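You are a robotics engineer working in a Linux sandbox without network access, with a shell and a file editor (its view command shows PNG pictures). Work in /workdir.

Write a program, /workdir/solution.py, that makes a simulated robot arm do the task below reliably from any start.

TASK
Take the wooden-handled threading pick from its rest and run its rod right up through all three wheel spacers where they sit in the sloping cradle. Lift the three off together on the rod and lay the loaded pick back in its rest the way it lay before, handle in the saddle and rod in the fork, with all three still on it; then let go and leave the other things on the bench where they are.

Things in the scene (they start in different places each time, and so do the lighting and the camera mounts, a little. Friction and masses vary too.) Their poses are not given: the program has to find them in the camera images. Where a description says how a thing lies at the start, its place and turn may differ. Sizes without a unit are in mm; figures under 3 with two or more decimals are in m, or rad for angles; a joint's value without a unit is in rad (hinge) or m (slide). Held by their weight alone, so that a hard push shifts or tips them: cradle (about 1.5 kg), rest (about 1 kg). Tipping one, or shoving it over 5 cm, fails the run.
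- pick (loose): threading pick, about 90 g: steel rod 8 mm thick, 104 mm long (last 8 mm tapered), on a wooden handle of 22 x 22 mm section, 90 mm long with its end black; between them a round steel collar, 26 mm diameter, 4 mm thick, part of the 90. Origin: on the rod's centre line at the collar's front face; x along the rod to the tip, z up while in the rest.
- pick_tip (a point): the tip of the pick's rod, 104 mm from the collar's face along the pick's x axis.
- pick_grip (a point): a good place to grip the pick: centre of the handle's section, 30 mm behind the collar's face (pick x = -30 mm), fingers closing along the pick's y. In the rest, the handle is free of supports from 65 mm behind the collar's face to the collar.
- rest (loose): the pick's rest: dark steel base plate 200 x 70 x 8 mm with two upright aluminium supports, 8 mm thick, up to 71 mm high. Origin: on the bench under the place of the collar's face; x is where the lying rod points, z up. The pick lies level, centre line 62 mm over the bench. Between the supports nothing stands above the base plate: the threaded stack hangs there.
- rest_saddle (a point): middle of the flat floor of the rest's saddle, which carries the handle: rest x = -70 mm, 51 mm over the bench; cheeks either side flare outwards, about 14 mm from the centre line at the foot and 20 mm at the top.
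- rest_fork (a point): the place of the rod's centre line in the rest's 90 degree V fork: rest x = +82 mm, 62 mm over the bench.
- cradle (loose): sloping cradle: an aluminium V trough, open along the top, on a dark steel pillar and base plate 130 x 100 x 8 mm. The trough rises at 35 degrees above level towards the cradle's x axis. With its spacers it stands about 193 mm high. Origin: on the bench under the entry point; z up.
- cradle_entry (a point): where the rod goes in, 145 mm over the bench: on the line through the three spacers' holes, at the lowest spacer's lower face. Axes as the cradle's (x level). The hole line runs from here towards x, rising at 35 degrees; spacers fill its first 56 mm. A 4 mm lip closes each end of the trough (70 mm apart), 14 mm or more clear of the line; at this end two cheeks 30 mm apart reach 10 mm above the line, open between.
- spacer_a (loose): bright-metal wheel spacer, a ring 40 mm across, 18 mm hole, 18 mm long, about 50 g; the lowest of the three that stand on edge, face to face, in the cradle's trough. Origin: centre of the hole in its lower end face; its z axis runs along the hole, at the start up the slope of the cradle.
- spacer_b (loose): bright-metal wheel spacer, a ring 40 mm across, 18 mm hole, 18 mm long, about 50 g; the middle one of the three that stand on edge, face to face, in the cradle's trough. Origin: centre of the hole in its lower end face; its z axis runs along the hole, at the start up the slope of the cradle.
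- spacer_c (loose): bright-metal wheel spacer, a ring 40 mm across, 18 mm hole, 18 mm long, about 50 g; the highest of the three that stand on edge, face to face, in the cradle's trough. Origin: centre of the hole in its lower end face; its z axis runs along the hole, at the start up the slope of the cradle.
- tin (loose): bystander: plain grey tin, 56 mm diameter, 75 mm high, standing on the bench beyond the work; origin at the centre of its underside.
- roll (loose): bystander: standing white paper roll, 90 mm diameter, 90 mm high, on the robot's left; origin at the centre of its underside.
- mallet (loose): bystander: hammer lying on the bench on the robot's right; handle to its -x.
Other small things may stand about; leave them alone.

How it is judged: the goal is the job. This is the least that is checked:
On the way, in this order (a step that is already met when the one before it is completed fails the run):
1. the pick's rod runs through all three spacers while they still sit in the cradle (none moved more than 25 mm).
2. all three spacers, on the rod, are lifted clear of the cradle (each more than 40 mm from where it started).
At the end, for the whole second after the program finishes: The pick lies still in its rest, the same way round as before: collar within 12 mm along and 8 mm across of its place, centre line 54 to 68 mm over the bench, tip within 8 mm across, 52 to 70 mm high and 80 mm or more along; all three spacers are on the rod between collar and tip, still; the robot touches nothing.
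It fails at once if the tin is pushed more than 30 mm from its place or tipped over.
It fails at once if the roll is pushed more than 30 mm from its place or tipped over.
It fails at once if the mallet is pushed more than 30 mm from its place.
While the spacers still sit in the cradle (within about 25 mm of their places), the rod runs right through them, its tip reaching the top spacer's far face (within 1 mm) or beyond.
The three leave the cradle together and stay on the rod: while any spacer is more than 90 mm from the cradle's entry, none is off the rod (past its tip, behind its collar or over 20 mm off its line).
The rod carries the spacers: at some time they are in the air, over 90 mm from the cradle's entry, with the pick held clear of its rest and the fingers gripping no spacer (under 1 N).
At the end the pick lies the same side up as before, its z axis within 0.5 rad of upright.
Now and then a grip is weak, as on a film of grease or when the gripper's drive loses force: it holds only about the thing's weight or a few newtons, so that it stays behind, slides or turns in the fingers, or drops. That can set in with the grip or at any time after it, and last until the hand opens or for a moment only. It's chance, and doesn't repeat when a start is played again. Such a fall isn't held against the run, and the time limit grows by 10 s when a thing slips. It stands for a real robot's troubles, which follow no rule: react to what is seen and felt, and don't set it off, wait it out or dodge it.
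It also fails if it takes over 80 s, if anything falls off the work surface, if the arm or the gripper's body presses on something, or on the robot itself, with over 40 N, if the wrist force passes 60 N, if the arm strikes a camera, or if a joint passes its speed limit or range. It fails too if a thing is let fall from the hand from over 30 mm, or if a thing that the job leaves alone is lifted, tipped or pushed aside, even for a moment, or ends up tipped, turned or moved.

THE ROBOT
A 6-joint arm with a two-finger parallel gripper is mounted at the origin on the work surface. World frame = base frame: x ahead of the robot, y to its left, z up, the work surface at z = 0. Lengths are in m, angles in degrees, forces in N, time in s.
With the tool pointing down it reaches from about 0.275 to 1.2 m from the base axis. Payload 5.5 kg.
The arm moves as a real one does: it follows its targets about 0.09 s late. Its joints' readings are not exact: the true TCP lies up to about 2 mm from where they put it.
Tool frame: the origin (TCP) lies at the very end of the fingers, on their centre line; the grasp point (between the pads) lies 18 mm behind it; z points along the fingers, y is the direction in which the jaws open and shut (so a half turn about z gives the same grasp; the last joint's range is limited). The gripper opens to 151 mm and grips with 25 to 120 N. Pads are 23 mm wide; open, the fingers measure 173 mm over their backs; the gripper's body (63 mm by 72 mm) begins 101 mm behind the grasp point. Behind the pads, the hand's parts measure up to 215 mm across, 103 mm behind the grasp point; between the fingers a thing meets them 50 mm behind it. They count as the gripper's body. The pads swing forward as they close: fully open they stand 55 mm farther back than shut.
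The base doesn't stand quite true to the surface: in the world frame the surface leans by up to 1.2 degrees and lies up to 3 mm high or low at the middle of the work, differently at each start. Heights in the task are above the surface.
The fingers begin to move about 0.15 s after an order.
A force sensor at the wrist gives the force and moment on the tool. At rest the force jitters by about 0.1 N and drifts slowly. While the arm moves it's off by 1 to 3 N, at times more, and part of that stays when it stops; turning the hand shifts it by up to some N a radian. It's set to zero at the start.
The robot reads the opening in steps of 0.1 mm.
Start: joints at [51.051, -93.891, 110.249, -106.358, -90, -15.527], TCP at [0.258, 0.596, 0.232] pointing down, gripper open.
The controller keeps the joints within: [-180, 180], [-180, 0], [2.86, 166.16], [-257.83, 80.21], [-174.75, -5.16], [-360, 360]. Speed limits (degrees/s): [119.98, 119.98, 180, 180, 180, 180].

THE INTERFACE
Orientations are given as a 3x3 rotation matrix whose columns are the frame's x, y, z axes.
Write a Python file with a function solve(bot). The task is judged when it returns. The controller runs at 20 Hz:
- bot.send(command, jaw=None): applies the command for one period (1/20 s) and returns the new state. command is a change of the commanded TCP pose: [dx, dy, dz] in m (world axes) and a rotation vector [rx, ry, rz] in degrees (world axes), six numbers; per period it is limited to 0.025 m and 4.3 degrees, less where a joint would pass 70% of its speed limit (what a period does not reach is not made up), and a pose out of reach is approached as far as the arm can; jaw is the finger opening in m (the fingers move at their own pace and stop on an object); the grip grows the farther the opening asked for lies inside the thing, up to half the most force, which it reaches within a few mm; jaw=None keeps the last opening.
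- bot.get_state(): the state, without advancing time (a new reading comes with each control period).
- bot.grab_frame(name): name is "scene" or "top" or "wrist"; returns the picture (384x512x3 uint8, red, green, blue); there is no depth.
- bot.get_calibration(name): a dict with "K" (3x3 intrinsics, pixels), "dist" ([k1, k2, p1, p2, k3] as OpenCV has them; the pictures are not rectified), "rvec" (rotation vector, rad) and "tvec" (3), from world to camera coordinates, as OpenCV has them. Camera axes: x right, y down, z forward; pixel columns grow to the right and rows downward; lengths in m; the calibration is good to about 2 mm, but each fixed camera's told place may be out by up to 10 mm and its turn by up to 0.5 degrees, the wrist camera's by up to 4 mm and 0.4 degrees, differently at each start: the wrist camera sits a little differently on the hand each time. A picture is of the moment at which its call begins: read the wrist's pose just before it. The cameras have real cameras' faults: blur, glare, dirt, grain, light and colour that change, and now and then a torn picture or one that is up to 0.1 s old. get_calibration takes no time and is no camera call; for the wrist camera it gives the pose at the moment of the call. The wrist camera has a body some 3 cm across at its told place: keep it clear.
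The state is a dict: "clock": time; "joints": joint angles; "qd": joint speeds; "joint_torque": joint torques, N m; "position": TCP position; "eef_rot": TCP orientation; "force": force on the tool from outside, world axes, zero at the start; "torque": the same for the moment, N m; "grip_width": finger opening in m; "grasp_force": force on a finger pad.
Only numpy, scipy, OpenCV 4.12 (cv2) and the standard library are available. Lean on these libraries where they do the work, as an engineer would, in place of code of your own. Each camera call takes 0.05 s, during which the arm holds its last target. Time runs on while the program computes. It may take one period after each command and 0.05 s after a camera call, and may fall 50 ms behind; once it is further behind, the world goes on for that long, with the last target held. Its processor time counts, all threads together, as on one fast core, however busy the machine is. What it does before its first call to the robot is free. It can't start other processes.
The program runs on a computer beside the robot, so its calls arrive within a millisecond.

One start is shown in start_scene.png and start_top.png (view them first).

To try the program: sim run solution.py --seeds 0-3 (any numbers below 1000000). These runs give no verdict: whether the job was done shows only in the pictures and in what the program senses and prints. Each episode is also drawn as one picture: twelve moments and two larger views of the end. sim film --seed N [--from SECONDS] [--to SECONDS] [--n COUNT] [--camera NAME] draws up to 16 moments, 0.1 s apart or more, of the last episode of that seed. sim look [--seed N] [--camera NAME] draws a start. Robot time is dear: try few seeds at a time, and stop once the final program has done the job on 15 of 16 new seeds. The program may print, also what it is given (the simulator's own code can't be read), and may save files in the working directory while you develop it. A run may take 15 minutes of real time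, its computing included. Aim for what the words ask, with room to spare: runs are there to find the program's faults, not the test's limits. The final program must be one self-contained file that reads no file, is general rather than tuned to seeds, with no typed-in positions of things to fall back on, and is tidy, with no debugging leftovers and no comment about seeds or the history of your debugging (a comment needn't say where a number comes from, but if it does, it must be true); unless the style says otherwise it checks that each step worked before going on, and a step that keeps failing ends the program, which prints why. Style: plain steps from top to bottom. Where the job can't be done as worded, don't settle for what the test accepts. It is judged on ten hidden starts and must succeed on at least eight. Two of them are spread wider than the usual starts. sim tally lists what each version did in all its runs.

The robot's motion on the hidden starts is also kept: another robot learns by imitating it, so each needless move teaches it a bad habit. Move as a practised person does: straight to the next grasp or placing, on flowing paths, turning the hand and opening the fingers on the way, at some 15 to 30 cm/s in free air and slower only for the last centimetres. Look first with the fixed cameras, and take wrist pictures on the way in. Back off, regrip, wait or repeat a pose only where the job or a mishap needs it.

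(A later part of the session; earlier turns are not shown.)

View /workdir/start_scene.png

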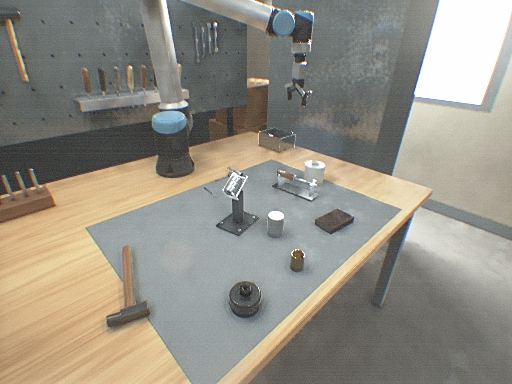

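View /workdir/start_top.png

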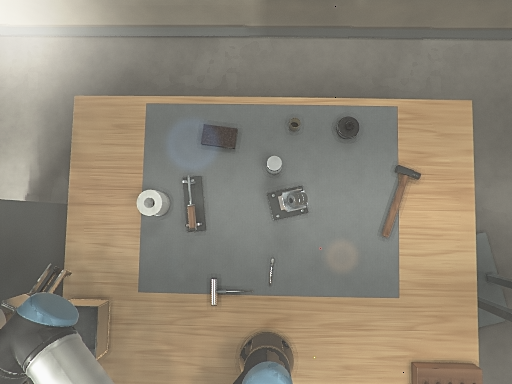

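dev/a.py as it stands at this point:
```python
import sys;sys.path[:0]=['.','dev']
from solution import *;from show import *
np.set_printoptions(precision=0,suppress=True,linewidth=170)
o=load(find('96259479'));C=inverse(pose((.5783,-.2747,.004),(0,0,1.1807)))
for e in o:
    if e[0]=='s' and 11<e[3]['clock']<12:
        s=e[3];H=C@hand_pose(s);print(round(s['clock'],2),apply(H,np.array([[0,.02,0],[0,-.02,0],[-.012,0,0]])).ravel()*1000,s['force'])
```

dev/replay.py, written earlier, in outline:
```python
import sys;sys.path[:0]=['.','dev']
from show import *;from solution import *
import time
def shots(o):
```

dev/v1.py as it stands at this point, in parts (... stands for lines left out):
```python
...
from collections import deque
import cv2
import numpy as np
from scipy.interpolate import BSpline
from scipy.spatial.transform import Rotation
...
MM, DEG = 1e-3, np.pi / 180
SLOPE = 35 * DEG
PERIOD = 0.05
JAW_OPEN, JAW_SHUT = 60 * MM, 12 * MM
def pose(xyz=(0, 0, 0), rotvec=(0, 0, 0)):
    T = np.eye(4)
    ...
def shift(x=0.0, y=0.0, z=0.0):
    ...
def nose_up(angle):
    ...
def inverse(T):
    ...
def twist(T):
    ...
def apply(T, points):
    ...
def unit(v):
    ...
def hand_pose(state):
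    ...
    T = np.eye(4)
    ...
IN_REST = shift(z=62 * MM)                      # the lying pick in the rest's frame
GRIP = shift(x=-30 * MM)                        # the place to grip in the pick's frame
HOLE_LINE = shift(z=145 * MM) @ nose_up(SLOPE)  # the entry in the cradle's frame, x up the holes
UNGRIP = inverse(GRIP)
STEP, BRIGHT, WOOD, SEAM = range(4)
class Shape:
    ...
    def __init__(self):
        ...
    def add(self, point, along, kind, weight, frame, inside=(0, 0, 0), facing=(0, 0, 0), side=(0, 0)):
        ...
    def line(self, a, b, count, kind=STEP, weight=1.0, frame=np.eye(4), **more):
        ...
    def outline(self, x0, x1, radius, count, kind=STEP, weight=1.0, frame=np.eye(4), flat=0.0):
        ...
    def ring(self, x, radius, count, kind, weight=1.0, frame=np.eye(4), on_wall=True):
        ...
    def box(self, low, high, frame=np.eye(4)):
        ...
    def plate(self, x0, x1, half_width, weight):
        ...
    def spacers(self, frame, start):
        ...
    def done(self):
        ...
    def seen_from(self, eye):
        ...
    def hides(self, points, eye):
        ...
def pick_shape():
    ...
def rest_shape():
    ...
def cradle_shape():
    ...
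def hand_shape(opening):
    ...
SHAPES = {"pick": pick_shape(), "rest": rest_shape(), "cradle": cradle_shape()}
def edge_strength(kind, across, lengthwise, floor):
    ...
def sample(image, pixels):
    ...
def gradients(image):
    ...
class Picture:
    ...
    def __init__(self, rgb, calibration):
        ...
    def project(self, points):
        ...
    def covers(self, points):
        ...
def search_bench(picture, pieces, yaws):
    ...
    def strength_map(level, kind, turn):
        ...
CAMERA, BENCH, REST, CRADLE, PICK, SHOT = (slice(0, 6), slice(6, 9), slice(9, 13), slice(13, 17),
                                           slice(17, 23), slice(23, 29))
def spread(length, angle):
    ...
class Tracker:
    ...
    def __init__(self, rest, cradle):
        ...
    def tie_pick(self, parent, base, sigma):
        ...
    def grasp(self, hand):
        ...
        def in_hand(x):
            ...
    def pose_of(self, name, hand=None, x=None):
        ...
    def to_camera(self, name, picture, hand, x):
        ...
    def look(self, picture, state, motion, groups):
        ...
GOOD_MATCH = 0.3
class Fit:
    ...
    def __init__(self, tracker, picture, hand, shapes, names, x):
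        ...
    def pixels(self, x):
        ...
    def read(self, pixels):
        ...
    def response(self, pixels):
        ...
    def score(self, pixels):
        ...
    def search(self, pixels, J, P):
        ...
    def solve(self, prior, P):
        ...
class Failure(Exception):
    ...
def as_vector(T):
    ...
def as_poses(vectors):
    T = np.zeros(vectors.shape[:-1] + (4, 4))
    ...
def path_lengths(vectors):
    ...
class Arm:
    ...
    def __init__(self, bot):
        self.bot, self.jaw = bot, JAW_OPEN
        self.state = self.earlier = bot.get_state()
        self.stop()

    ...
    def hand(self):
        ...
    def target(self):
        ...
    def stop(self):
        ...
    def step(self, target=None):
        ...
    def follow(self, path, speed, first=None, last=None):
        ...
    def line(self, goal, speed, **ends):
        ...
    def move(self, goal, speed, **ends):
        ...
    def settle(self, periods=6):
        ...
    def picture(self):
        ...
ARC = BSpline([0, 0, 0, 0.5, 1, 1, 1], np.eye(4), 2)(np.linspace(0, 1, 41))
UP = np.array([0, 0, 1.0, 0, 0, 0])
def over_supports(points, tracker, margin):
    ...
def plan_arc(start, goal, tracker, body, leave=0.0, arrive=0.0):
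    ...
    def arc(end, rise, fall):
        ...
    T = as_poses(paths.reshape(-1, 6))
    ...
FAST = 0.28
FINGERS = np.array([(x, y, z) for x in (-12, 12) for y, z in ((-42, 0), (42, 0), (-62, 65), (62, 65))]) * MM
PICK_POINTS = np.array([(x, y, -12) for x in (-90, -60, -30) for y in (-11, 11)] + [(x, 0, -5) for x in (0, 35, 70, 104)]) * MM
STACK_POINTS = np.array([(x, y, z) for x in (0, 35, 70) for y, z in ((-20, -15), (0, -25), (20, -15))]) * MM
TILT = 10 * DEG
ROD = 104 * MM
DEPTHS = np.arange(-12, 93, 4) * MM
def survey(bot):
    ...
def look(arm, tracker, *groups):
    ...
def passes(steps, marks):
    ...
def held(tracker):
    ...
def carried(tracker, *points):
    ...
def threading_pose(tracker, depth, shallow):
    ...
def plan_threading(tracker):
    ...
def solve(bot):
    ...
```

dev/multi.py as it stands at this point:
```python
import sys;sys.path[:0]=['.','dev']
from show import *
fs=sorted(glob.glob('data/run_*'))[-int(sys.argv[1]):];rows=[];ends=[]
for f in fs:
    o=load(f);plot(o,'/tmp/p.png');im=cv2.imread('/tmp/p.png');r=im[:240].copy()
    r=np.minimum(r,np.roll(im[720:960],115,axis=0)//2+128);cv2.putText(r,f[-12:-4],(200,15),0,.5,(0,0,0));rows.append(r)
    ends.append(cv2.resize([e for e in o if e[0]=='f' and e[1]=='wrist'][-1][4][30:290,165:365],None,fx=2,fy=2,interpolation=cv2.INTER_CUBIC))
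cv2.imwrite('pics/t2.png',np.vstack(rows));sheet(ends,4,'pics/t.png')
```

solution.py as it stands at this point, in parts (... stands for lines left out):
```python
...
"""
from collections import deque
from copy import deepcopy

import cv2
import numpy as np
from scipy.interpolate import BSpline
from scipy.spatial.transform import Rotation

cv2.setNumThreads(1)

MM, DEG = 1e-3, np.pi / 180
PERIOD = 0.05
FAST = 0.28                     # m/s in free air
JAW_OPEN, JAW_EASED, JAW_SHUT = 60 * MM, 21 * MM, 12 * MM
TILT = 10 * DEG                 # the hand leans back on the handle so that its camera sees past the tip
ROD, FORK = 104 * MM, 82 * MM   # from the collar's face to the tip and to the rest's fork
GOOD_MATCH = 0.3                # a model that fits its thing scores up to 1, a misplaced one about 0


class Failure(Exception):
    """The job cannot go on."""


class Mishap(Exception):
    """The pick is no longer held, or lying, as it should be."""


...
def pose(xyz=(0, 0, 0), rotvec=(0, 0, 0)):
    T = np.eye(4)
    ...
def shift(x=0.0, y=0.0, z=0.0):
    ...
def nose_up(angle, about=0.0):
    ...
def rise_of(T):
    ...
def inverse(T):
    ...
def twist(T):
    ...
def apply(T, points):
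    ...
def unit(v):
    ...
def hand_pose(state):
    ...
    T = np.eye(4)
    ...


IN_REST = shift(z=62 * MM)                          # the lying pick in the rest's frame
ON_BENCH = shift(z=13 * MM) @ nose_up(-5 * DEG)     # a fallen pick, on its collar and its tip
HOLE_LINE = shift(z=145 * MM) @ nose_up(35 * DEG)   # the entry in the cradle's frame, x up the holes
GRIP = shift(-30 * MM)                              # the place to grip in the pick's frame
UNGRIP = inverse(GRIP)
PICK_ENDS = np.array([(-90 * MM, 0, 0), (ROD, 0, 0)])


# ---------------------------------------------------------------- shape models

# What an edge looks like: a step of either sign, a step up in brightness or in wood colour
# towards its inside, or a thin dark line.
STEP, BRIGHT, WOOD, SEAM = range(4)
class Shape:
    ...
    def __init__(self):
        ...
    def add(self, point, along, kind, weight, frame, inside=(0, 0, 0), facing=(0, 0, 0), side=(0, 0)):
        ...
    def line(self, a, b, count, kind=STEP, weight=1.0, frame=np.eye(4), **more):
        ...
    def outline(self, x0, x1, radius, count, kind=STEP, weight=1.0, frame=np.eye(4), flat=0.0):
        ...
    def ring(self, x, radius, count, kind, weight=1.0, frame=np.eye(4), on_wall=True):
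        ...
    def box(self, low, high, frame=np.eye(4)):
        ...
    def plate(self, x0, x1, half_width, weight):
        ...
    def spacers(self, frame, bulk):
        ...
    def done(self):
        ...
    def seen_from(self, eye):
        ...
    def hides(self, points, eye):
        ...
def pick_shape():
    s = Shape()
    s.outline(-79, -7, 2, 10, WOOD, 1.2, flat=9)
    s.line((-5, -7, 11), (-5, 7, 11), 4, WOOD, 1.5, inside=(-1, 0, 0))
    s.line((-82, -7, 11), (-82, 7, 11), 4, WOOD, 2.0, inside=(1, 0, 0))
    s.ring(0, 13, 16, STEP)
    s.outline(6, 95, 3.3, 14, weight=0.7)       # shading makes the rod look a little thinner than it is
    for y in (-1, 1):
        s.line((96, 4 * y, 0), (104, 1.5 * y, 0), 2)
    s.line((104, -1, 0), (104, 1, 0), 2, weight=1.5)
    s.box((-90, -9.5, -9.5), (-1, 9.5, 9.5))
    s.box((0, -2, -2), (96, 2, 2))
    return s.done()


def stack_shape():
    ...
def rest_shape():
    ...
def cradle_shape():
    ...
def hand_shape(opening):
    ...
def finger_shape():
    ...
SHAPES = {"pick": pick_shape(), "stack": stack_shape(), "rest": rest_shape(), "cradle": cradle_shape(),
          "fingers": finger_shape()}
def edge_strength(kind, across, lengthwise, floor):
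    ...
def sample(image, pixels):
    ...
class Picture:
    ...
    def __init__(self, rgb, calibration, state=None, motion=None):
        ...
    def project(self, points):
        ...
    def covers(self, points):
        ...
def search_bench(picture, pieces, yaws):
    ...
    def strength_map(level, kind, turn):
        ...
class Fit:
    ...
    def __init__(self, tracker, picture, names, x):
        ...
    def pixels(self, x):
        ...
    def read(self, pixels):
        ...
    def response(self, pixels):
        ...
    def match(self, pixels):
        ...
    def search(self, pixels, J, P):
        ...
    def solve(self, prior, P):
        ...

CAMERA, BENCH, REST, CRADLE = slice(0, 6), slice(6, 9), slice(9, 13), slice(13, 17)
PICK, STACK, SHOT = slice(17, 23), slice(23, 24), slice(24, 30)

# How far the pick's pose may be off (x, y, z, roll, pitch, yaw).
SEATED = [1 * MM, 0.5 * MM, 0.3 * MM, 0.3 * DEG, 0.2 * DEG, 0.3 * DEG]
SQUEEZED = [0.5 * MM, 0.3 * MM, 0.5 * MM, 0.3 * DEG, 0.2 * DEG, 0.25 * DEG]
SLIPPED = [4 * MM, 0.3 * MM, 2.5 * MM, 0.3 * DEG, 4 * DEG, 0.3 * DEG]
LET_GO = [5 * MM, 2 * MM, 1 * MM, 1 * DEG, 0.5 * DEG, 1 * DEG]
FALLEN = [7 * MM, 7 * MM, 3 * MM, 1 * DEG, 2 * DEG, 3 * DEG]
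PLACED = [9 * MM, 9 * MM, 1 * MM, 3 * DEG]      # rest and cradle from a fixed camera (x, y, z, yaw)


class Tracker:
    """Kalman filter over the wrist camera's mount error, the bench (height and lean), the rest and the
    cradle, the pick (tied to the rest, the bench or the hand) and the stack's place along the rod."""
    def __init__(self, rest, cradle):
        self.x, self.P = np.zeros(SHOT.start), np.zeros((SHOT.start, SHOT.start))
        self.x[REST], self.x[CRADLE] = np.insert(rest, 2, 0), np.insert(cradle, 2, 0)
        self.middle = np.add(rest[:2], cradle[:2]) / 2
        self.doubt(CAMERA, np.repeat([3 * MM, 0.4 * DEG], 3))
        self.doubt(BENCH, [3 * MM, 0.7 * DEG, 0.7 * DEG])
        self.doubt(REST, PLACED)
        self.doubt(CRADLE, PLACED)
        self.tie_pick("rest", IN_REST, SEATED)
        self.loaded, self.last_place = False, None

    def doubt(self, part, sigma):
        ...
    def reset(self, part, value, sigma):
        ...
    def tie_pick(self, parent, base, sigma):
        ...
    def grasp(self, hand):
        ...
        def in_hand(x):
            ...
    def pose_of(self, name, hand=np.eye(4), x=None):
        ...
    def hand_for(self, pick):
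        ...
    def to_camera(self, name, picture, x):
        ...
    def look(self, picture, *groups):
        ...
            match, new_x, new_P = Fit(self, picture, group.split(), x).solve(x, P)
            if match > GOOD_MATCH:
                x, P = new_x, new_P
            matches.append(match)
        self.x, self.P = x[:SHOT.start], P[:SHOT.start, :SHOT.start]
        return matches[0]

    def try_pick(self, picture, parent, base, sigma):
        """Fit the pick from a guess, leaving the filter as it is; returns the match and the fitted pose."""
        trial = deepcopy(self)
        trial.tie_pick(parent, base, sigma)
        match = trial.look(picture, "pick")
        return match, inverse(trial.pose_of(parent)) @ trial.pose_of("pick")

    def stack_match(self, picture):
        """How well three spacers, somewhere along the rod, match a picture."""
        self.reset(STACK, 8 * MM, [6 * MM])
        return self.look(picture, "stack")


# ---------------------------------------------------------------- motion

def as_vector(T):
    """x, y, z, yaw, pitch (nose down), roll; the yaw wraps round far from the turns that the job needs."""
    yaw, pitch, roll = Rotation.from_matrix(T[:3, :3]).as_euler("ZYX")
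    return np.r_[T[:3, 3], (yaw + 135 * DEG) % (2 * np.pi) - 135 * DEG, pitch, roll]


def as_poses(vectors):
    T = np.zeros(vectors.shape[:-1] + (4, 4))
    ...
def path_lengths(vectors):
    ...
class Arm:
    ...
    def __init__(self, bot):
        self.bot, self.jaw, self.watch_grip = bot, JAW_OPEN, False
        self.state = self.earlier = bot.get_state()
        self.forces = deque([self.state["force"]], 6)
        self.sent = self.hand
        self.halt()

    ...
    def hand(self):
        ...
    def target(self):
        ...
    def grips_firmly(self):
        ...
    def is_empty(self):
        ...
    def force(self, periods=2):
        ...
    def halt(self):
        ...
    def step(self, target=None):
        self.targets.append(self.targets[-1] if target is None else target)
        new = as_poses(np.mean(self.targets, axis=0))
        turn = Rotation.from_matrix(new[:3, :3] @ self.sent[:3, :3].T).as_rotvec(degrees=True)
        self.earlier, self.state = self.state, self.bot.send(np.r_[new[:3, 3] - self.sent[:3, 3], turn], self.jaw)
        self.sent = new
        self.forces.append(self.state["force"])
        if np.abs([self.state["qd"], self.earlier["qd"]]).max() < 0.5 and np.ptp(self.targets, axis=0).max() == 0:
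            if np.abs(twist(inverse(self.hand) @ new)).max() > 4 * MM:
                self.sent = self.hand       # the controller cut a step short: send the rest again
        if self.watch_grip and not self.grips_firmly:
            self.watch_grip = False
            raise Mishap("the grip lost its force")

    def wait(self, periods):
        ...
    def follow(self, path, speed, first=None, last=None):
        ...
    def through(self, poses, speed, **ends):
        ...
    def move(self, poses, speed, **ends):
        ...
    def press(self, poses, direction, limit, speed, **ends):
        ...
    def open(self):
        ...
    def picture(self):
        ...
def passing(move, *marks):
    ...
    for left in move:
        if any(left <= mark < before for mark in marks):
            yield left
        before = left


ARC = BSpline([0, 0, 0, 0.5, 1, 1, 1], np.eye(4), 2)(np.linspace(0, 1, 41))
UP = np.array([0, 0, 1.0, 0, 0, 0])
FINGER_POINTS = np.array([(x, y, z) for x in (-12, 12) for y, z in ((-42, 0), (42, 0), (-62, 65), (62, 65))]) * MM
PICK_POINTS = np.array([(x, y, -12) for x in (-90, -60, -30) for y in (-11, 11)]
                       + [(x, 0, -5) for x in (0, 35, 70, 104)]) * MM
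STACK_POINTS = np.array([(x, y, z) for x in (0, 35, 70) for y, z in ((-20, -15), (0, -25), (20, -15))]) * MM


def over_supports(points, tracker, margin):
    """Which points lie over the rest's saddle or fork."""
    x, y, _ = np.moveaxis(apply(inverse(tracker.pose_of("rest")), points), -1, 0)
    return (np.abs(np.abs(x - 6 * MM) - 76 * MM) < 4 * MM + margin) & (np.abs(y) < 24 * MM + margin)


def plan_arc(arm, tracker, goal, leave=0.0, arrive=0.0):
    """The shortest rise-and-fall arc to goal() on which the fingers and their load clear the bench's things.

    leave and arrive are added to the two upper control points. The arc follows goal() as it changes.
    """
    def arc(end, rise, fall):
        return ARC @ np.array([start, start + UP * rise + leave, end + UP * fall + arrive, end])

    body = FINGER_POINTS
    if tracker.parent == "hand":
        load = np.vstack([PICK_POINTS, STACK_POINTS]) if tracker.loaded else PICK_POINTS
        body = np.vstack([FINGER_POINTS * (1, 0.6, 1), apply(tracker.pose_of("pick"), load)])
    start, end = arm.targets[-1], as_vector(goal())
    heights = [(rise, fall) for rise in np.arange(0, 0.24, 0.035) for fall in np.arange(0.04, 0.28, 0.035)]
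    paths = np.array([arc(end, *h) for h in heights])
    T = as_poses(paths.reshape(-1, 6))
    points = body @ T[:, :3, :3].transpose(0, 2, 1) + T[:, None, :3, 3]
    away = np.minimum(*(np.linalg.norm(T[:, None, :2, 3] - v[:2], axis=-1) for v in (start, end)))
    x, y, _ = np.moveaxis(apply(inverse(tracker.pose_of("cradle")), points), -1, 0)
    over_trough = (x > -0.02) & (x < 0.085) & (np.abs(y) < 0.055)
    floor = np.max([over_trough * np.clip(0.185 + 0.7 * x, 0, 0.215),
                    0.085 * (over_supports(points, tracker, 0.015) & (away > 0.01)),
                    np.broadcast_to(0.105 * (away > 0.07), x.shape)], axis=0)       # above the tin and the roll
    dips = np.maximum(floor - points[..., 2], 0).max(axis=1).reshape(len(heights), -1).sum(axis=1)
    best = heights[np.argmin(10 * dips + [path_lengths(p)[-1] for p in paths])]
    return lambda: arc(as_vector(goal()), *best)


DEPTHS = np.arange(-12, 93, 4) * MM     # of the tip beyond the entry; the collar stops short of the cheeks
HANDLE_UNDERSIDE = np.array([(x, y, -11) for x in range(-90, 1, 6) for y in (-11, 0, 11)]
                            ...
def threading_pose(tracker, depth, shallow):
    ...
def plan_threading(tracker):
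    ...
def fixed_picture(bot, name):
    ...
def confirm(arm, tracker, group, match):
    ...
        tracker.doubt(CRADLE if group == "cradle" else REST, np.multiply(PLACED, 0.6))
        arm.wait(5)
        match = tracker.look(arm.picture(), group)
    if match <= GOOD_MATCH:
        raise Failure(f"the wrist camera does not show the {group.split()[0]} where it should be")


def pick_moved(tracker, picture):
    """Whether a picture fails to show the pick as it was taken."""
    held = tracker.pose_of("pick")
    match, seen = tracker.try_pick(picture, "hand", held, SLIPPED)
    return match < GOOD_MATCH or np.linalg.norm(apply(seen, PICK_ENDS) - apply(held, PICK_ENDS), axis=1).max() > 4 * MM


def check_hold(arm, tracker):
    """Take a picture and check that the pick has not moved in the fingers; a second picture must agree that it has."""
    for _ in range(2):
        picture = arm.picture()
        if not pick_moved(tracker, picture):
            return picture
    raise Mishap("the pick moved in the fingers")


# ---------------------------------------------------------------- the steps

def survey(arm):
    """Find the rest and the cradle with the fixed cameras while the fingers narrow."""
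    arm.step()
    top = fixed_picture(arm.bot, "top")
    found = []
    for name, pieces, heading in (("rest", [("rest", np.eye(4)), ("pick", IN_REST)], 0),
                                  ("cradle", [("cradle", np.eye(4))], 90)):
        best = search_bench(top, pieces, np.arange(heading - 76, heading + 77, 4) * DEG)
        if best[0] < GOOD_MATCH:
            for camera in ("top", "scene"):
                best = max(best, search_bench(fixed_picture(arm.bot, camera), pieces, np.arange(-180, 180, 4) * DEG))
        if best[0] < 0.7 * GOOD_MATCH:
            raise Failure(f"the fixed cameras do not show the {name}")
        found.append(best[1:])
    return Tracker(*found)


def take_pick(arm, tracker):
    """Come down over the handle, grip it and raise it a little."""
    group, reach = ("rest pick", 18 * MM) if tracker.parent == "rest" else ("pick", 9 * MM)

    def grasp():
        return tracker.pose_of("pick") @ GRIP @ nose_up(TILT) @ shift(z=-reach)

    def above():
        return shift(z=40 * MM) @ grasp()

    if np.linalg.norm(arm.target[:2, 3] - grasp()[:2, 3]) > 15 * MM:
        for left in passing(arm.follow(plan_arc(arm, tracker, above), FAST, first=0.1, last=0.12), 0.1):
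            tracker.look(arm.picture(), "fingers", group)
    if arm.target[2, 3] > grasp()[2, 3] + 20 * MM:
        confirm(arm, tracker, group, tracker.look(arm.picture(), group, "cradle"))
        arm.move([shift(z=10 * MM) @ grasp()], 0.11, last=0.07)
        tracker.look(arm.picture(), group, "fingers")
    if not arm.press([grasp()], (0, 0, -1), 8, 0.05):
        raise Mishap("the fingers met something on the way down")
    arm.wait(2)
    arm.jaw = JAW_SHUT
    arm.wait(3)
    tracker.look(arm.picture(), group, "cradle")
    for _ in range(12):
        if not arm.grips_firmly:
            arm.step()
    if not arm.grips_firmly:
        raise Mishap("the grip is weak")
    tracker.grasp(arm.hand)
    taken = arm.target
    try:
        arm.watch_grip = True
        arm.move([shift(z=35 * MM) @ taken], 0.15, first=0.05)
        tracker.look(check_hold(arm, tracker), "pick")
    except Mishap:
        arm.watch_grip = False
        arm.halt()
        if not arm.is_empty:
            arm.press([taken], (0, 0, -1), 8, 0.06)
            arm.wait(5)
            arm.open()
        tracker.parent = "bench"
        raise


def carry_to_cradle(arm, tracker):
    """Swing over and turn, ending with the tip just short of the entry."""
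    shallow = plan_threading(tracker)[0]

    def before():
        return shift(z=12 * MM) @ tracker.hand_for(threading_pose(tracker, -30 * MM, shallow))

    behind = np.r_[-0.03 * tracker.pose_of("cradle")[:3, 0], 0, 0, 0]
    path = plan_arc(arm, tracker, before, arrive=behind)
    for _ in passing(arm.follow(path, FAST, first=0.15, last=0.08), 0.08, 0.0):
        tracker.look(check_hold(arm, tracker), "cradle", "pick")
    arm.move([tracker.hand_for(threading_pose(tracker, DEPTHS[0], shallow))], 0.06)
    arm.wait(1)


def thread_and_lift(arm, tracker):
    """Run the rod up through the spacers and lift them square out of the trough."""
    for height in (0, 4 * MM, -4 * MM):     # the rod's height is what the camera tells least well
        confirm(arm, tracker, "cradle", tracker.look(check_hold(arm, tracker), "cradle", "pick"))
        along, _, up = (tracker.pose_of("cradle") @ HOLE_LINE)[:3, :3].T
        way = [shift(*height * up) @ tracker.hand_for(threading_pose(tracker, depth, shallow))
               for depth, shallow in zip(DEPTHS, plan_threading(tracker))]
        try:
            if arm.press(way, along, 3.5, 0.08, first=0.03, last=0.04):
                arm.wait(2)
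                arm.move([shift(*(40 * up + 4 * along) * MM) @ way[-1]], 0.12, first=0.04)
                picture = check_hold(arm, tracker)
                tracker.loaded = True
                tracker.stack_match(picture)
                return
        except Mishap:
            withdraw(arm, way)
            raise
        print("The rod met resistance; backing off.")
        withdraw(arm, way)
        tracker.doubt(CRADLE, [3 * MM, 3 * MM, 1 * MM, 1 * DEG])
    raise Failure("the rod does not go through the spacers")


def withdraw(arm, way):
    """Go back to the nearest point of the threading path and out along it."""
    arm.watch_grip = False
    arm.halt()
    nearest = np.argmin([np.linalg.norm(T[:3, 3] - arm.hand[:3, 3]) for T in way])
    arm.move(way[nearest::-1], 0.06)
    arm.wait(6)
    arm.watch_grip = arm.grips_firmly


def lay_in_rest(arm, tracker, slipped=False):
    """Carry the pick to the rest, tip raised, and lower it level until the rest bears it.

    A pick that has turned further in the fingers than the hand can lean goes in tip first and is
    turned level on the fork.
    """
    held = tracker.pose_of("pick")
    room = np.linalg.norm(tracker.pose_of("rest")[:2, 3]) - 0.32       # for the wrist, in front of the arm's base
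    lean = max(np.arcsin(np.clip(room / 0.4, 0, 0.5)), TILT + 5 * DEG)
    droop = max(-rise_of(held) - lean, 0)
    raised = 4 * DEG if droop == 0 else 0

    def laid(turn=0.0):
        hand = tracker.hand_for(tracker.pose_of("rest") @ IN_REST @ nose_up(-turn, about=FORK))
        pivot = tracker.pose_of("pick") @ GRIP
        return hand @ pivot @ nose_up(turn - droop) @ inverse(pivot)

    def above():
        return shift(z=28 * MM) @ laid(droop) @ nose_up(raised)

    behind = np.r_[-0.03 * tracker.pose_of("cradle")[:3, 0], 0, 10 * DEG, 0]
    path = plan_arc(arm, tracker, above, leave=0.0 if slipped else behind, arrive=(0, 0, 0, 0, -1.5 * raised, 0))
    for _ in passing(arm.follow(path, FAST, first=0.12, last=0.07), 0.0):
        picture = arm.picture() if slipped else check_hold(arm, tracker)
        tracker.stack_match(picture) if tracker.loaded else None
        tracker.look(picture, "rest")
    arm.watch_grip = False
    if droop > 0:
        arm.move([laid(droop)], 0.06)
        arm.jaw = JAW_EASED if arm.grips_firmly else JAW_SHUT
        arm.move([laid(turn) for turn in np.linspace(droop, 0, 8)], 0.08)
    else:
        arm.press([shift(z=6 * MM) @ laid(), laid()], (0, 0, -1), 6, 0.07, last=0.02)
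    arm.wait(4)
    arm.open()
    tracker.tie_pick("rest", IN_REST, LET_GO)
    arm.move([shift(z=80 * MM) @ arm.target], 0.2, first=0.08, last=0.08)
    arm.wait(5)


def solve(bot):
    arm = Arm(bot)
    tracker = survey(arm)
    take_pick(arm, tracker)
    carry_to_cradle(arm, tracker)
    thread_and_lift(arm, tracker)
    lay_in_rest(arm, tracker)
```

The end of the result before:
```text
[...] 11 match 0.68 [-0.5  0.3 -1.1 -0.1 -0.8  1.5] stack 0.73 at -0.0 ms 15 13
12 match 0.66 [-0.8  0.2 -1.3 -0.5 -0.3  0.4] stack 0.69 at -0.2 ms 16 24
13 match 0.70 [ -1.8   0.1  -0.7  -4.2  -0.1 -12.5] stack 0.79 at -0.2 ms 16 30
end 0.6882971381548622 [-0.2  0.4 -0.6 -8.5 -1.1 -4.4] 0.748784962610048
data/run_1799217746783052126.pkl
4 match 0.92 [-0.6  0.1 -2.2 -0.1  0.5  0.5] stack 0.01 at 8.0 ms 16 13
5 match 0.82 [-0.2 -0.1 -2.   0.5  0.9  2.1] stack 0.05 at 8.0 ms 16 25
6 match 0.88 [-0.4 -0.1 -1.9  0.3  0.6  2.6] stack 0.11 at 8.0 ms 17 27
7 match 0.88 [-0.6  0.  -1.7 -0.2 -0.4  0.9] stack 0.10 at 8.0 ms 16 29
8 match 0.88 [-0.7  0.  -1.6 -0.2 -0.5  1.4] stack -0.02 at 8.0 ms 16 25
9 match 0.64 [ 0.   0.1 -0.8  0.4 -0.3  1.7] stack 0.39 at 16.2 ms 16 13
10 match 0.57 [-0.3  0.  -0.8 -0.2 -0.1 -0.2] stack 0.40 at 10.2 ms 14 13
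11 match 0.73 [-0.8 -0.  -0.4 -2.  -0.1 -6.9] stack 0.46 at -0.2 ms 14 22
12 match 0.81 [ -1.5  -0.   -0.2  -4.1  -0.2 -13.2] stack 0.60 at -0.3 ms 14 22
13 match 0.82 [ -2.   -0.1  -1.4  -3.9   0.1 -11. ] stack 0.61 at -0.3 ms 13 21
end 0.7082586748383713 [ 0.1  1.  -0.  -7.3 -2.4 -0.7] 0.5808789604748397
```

```bash
cd /workdir; python3 - <<'E'
s=open('solution.py').read()
s=s.replace("s.line((-5, -7, 11), (-5, 7, 11), 4,","s.line((-5.3, -7, 11), (-5.3, 7, 11), 4,").replace("s.line((-82, -7, 11), (-82, 7, 11), 4,","s.line((-81.4, -7, 11), (-81.4, 7, 11), 4,")
s=s.replace("PICK_ENDS = np.array([(-90 * MM, 0, 0), (ROD, 0, 0)])\n","")
s=s.replace("SLIPPED = [4 * MM, 0.3 * MM, 2.5 * MM,","SLIPPED = [4 * MM, 0.3 * MM, 2 * MM,").replace("FALLEN = [7 * MM, 7 * MM, 3 * MM,","FALLEN = [7 * MM, 7 * MM, 4 * MM,")
s=s.replace('''    def try_pick(self, picture, parent, base, sigma):
        """Fit the pick from a guess, leaving the filter as it is; returns the match and the fitted pose."""
        trial = deepcopy(self)
        trial.tie_pick(parent, base, sigma)
        match = trial.look(picture, "pick")
        return match, inverse(trial.pose_of(parent)) @ trial.pose_of("pick")
''','''    def refit_pick(self, picture, parent, guesses, sigma):
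        """Fit the pick afresh from the best of some guesses at its pose; returns the match."""
        def fit(tracker, guess):
            tracker.tie_pick(parent, guess, sigma)
            return tracker.look(picture, "pick")

        return fit(self, max(guesses, key=lambda guess: fit(deepcopy(self), guess)))
''')
s=s.replace('''        self.loaded, self.last_place = False, None
''','''        self.loaded, self.last_place, self.hold = False, None, None
''')
s=s.replace('''# ---------------------------------------------------------------- motion
''','''class Hold:
    """Where the two ends of the handle's wood show in the wrist camera; they shift if the pick slips."""

    def __init__(self, tracker, picture):
        T = tracker.to_camera("pick", picture, tracker.x)
        self.offsets = np.arange(-10, 10.1, 0.2) * MM
        self.pixels = [picture.project(apply(T, np.array([[(end + x, y * MM, 11 * MM) for x in self.offsets]
                                                          for y in range(-5, 6)]))) for end in (-81 * MM, -5 * MM)]
        self.ends = self.find_ends(picture)

    def find_ends(self, picture):
        ends = []
        for pixels, sign in zip(self.pixels, (1, -1)):
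            slope = sign * np.gradient(gaussian_filter1d(sample(picture.wood, pixels).mean(axis=0), 3))
            peak = np.maximum(slope - 0.7 * slope.max(), 0) + 1e-9
            ends.append(self.offsets @ peak / peak.sum())
        return np.array(ends)

    def slipped(self, picture):
        return (np.abs(self.find_ends(picture) - self.ends) > (1.1 * MM, 1.6 * MM)).any()


# ---------------------------------------------------------------- motion
''')
s=s.replace("from scipy.spatial","from scipy.ndimage import gaussian_filter1d\nfrom scipy.spatial")
s=s.replace("self.bot, self.jaw, self.watch_grip = bot, JAW_OPEN, False","self.bot, self.jaw = bot, JAW_OPEN\n        self.watch_grip, self.weak_periods = False, 0")
s=s.replace('''        if self.watch_grip and not self.grips_firmly:
            self.watch_grip = False
            raise Mishap("the grip lost its force")
''','''        self.weak_periods = 0 if self.grips_firmly else self.weak_periods + 1
        if self.watch_grip and (self.is_empty or self.weak_periods > 3):
            self.watch_grip = False
            raise Mishap("the pick is out of the fingers" if self.is_empty else "the grip has lost its force")
''')
i=s.index("def pick_moved")
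s=s[:i]+'''def check_hold(arm, tracker):
    """Take a wrist picture and check that the pick has not moved in the fingers (two pictures must agree that it has)."""
    for _ in range(2):
        picture = arm.picture()
        if not tracker.hold.slipped(picture):
            return picture
    arm.watch_grip = False
    raise Mishap("the pick has moved in the fingers")


def measure_hold(arm, tracker):
    """Find out how a pick that has slipped now sits in the fingers."""
    arm.wait(6)
    middle = tracker.pose_of("pick") @ GRIP
    guesses = [shift(*middle[:3, 3]) @ nose_up(turn) @ UNGRIP for turn in np.arange(-80, 11, 6) * DEG]
    tracker.refit_pick(arm.picture(), "hand", guesses, SLIPPED)


def is_seated(tracker):
    """Whether the pick lies in the saddle and the fork."""
    ends = np.array([(-70 * MM, 0, 0), (FORK, 0, 0)])
    off = apply(inverse(tracker.pose_of("rest") @ IN_REST) @ tracker.pose_of("pick"), ends) - ends
    return tracker.parent == "rest" and (np.abs(off) < (9 * MM, 6 * MM, 6 * MM)).all()


# ---------------------------------------------------------------- the steps

def survey(arm):
    """Find the rest and the cradle with the fixed cameras while the fingers narrow."""
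    arm.step()
    top = fixed_picture(arm.bot, "top")
    found = []
    for name, pieces, heading in (("rest", [("rest", np.eye(4)), ("pick", IN_REST)], 0),
                                  ("cradle", [("cradle", np.eye(4))], 90)):
        best = search_bench(top, pieces, np.arange(heading - 76, heading + 77, 4) * DEG)
        if best[0] < GOOD_MATCH:
            for camera in ("top", "scene"):
                best = max(best, search_bench(fixed_picture(arm.bot, camera), pieces, ALL_TURNS))
        if best[0] < 0.7 * GOOD_MATCH:
            raise Failure(f"the fixed cameras do not show the {name}")
        found.append(best[1:])
    return Tracker(*found)


def take_pick(arm, tracker):
    """Come down over the handle, grip it and raise it a little."""
    group, reach = ("rest pick", 18 * MM) if tracker.parent == "rest" else ("pick", 9 * MM)

    def grasp():
        return tracker.pose_of("pick") @ GRIP @ nose_up(TILT) @ shift(z=-reach)

    def above():
        return shift(z=40 * MM) @ grasp()

    if np.linalg.norm((as_vector(grasp()) - as_vector(arm.target)) * (1, 1, 0, 0.1, 0, 0)) > 15 * MM:
        for _ in passing(arm.follow(plan_arc(arm, tracker, above), FAST, first=0.1, last=0.12), 0.1):
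            tracker.look(arm.picture(), "fingers", group)
    if arm.target[2, 3] > grasp()[2, 3] + 20 * MM:
        confirm(arm, tracker, group, tracker.look(arm.picture(), group, "cradle"))
        arm.move([shift(z=10 * MM) @ grasp()], 0.11, last=0.07)
        tracker.look(arm.picture(), group, "fingers")
    if not arm.press([grasp()], DOWN, 8, 0.05):
        raise Mishap("the fingers met something on the way down")
    arm.wait(2)
    arm.jaw = JAW_SHUT
    arm.wait(3)
    tracker.look(arm.picture(), group, "cradle")
    for _ in range(12):
        if not arm.grips_firmly:
            arm.step()
    if arm.is_empty or not arm.grips_firmly:
        raise Mishap("the fingers do not grip the handle firmly")
    tracker.grasp(arm.hand)
    tracker.hold = Hold(tracker, arm.picture())
    taken, arm.watch_grip = arm.target, True
    try:
        arm.move([shift(z=35 * MM) @ taken], 0.15, first=0.05)
        tracker.look(check_hold(arm, tracker), "pick")
    except Mishap:      # its tip has hardly left its place: set it straight down again
        arm.halt()
        if not arm.is_empty:
            arm.press([taken], DOWN, 8, 0.06)
            arm.wait(5)
        arm.open()
        raise


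def carry_to_cradle(arm, tracker):
    """Swing over and turn, ending with the tip just short of the entry."""
    shallow = plan_threading(tracker)[0]

    def before():
        return shift(z=12 * MM) @ tracker.hand_for(threading_pose(tracker, -30 * MM, shallow))

    path = plan_arc(arm, tracker, before, arrive=behind_cradle(tracker))
    for _ in passing(arm.follow(path, FAST, first=0.15, last=0.08), 0.08, 0.0):
        tracker.look(check_hold(arm, tracker), "cradle", "pick")
    arm.move([tracker.hand_for(threading_pose(tracker, DEPTHS[0], shallow))], 0.06)
    arm.wait(1)


def thread_and_lift(arm, tracker):
    """Run the rod up through the spacers and lift them square out of the trough."""
    for height in (0, 4 * MM, -4 * MM):     # the rod's height is what the camera tells least well
        confirm(arm, tracker, "cradle", tracker.look(check_hold(arm, tracker), "cradle", "pick"))
        along, _, up = (tracker.pose_of("cradle") @ HOLE_LINE)[:3, :3].T
        way = [shift(*height * up) @ tracker.hand_for(threading_pose(tracker, depth, shallow))
               for depth, shallow in zip(DEPTHS, plan_threading(tracker))]
        try:
            if arm.press(way, along, 3.5, 0.08, first=0.03, last=0.04):
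                arm.wait(2)
                arm.move([shift(*(40 * up + 4 * along) * MM) @ way[-1]], 0.12, first=0.04)
                picture = check_hold(arm, tracker)
                break
        except Mishap:
            withdraw(arm, way)
            raise
        print("The rod met resistance; backing off.")
        withdraw(arm, way)
        tracker.doubt(CRADLE, [3 * MM, 3 * MM, 1 * MM, 1 * DEG])
    else:
        raise Failure("the rod does not go through the spacers")
    tracker.loaded = True
    if not tracker.sees_stack(picture):
        arm.wait(5)
        if not tracker.sees_stack(arm.picture()):
            raise Mishap("the spacers do not show on the rod")


def withdraw(arm, way):
    """Go back to the nearest point of the threading path and out along it."""
    arm.halt()
    nearest = np.argmin([np.linalg.norm(T[:3, 3] - arm.hand[:3, 3]) for T in way])
    arm.move(way[nearest::-1], 0.06)
    arm.wait(6)


def carry_to_rest(arm, tracker):
    """Swing back with the tip raised, so that the spacers stay against the collar, to just over the rest."""
    def above():
        return shift(z=28 * MM) @ tracker.hand_for(tracker.pose_of("rest") @ IN_REST) @ nose_up(4 * DEG)

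    path = plan_arc(arm, tracker, above, leave=behind_cradle(tracker) + 10 * DEG * DIP, arrive=-6 * DEG * DIP)
    for _ in passing(arm.follow(path, FAST, first=0.12, last=0.07), 0.0):
        picture = check_hold(arm, tracker)
        tracker.sees_stack(picture)
        confirm(arm, tracker, "rest", tracker.look(picture, "rest"))


def lay_in_rest(arm, tracker):
    """Lower the pick level until the rest bears it, let go and draw the hand up.

    A pick that has turned further in the fingers than the hand can lean goes in tip first and is
    turned level on the fork.
    """
    held, seat = tracker.pose_of("pick"), tracker.pose_of("rest") @ IN_REST
    droop = max(-rise_of(held) - most_lean(tracker), 0)
    level = tracker.hand_for(seat)
    if droop == 0:
        way = [shift(z=6 * MM) @ level, level]
    else:
        pivot = held @ GRIP
        way = [tracker.hand_for(seat @ nose_up(-turn, about=FORK)) @ pivot @ nose_up(turn - droop) @ inverse(pivot)
               for turn in np.linspace(droop, 0, 8)]
    if arm.target[2, 3] > way[0][2, 3] + 40 * MM or droop > 0:
        arm.move([shift(z=25 * MM) @ way[0]], 0.12)
    if droop > 0:
        arm.move(way[:1], 0.05)
        arm.jaw = JAW_EASED if arm.grips_firmly else JAW_SHUT
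    arm.watch_grip = False
    arm.press(way, DOWN, 7, 0.07, last=0.02)
    arm.wait(4)
    arm.open()
    arm.move([shift(z=80 * MM) @ arm.target], 0.2, first=0.08, last=0.08)


def put_down(arm, tracker):
    """After a mishap: take a pick that is still in the fingers back to its rest, and open the hand."""
    def still_held():
        return arm.jaw == JAW_SHUT and tracker.parent == "hand" and not arm.is_empty

    def above():
        lean = np.clip(-rise_of(tracker.pose_of("pick")), 0, most_lean(tracker))
        return tracker.pose_of("rest") @ shift(-25 * MM, 0, 165 * MM) @ nose_up(lean)

    arm.watch_grip = False
    if still_held():
        measure_hold(arm, tracker)
    if still_held():
        if not tracker.loaded:      # a drooping rod may be under the trough's end
            arm.move([shift(*-35 * MM * unit(arm.hand[:3, 0] * (1, 1, 0))) @ shift(z=20 * MM) @ arm.target], 0.1)
        for _ in arm.follow(plan_arc(arm, tracker, above), 0.2, first=0.08, last=0.06):
            if not still_held():
                break
    if still_held():
        measure_hold(arm, tracker)
        lay_in_rest(arm, tracker)
    else:
        arm.open()


def find_pick(arm, tracker):
    """With the hand open: see where the pick lies, and whether the spacers are on it."""
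    arm.wait(5)
    on_rest = [IN_REST, IN_REST @ nose_up(-17 * DEG, about=-70 * MM)]
    picture = arm.picture()
    if tracker.refit_pick(picture, "rest", on_rest, LET_GO) < CLEAR_MATCH:
        yaw = np.clip(as_vector(arm.hand)[3], 0, 90 * DEG)
        arm.move([shift(z=0.05) @ arm.target, pose((*arm.hand[:2, 3], 0.26), (0, 0, yaw)) @ nose_up(TILT)],
                 0.2, first=0.08, last=0.08)
        arm.wait(6)
        picture = arm.picture()
        if tracker.refit_pick(picture, "rest", on_rest, LET_GO) < CLEAR_MATCH:
            sightings = [search_bench(p, [("pick", ON_BENCH)], ALL_TURNS) for p in (picture, fixed_picture(arm.bot, "top"))]
            guesses = [pose((x, y, 0), (0, 0, yaw)) @ ON_BENCH for _, x, y, yaw in sightings]
            if tracker.refit_pick(picture, "bench", guesses, FALLEN) < CLEAR_MATCH:
                if max(sightings)[0] < CLEAR_MATCH:
                    raise Failure("the pick is not in its rest and cannot be found")
                tracker.tie_pick("bench", guesses[sightings.index(max(sightings))], FALLEN)
                return
    if tracker.loaded and not (tracker.sees_stack(picture) or tracker.sees_stack(arm.picture())):
        raise Failure("the spacers are not on the rod")


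def solve(bot):
    arm = Arm(bot)
    try:
        tracker = survey(arm)
        for _ in range(4):
            try:
                take_pick(arm, tracker)
                if not tracker.loaded:
                    carry_to_cradle(arm, tracker)
                    thread_and_lift(arm, tracker)
                carry_to_rest(arm, tracker)
                lay_in_rest(arm, tracker)
            except Mishap as mishap:
                print(f"Mishap: {mishap}.")
                put_down(arm, tracker)
            find_pick(arm, tracker)
            if tracker.loaded and is_seated(tracker):
                print("Done: the pick lies in its rest with the spacers on it.")
                return
        raise Failure("four tries in a row went wrong")
    except Failure as failure:
        print(f"Stopped: {failure}.")
'''
s=s.replace('''    def stack_match(self, picture):
        """How well three spacers, somewhere along the rod, match a picture."""
        self.reset(STACK, 8 * MM, [6 * MM])
        return self.look(picture, "stack")''','''    def sees_stack(self, picture):
        """Whether a picture shows the three spacers on the rod."""
        self.reset(STACK, 7 * MM, [6 * MM])
        return self.look(picture, "stack") > 0.8 * GOOD_MATCH''')
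s=s.replace('''GOOD_MATCH = 0.3                # a model that fits its thing scores up to 1, a misplaced one about 0
''','''GOOD_MATCH = 0.3                # a model that fits its thing scores up to 1, a misplaced one about 0
CLEAR_MATCH = 0.42
ALL_TURNS = np.arange(-180, 180, 4) * DEG
DOWN = np.array([0, 0, -1.0])
''')
s=s.replace('''UP = np.array([0, 0, 1.0, 0, 0, 0])
''','''UP, DIP = np.eye(6)[2], np.eye(6)[4]
''')
s=s.replace('''def plan_arc(''','''def behind_cradle(tracker):
    """A push on an arc's control point that keeps it back from the trough's low end."""
    return np.r_[-30 * MM * tracker.pose_of("cradle")[:3, 0], 0, 0, 0]


def most_lean(tracker):
    """How far the hand may lean back over the rest before the wrist comes too near the arm's base."""
    room = np.linalg.norm(tracker.pose_of("rest")[:2, 3]) - 0.34
    return max(np.arcsin(np.clip(room / 0.4, 0, 0.5)), TILT + 6 * DEG)


def plan_arc(''')
open('solution.py','w').write(s)
E
cat > dev/hold.py <<'E'
import sys;sys.path[:0]=['.','dev']
from replay import *
np.set_printoptions(precision=2)
for f in sorted(glob.glob('data/run_*'))[:6]:
    top,sh=shots(load(f));t=start(top);print(f)
    for p in sh[:4]:t.look(p,'fingers','rest pick','cradle')
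    t.grasp(hand_pose(sh[3].state));h=Hold(t,sh[4]);print(h.ends*1000)
    print(np.array([h.find_ends(p)-h.ends for p in sh[5:14]]).T*1000)
    t.loaded=True
    print(t.refit_pick(sh[-1],'rest',[IN_REST, IN_REST @ nose_up(-17 * DEG, about=-70 * MM)],LET_GO),is_seated(t),t.x[PICK]*1000,t.sees_stack(sh[-1]))
E
python3 dev/hold.py
```

```text
data/run_1799217361951316172.pkl
[ 0.58 -0.47]
[[-0.05  0.06  0.06  0.03  0.28  0.18  0.02  0.02  0.19]
 [-0.22 -0.18  0.03  0.11 -0.11 -0.13 -0.57 -0.62 -0.15]]
0.8326605874731484 True [  0.55  -0.58  -0.44  -1.12  -0.08 -13.3 ] True
data/run_1799217362196259479.pkl
[-0.56 -0.46]
[[ 0.34  0.31  0.62  0.38  0.41  0.37 -0.38 -0.18  0.01]
 [ 0.08  0.06  0.16  0.11  0.15  0.22  0.05  0.01 -0.14]]
0.7062662700037962 True [ 1.23 -0.82  0.31  2.18 -0.05 -5.48] True
data/run_1799217566945045322.pkl
[0.65 0.13]
[[-7.3  -2.84  0.53  0.55  0.25  0.2  -3.45  0.06  0.37]
 [-0.38 -0.43 -0.52 -0.45 -0.3  -0.33 -0.15  0.04 -0.19]]
0.7595715444999108 True [  0.71   0.38  -0.04  -9.54   0.37 -24.85] True
data/run_1799217626183694726.pkl
[-0.04 -0.2 ]
[[ 0.52  0.48  0.44  0.39  0.25  0.17  0.3   0.05  0.18]
 [ 0.12  0.08  0.12  0.09  0.32  0.31  0.14  0.   -0.14]]
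0.8162733624980907 True [ -0.14   0.35   0.   -10.65  -2.35  -7.65] True
data/run_1799217678368626706.pkl
[ 0.16 -0.4 ]
[[ 0.12  0.09  0.5   0.45  0.45  0.31  0.06  0.02  0.  ]
 [-0.2  -0.15 -0.1  -0.17 -0.09 -0.24 -0.48 -0.27 -0.16]]
0.7933093104756582 True [-0.33 -0.51 -0.54 -9.54 -0.77 -1.71] True
data/run_1799217746783052126.pkl
[-0.15 -0.19]
[[ 0.54  0.58  0.59  0.6   0.4   0.36  0.26  0.16  0.15]
 [-0.11 -0.19 -0.15 -0.1   0.03 -0.06 -0.01  0.01 -0.11]]
0.8089864344303951 True [ 0.49 -0.24 -0.11 -7.52 -2.43 -1.19] True
```

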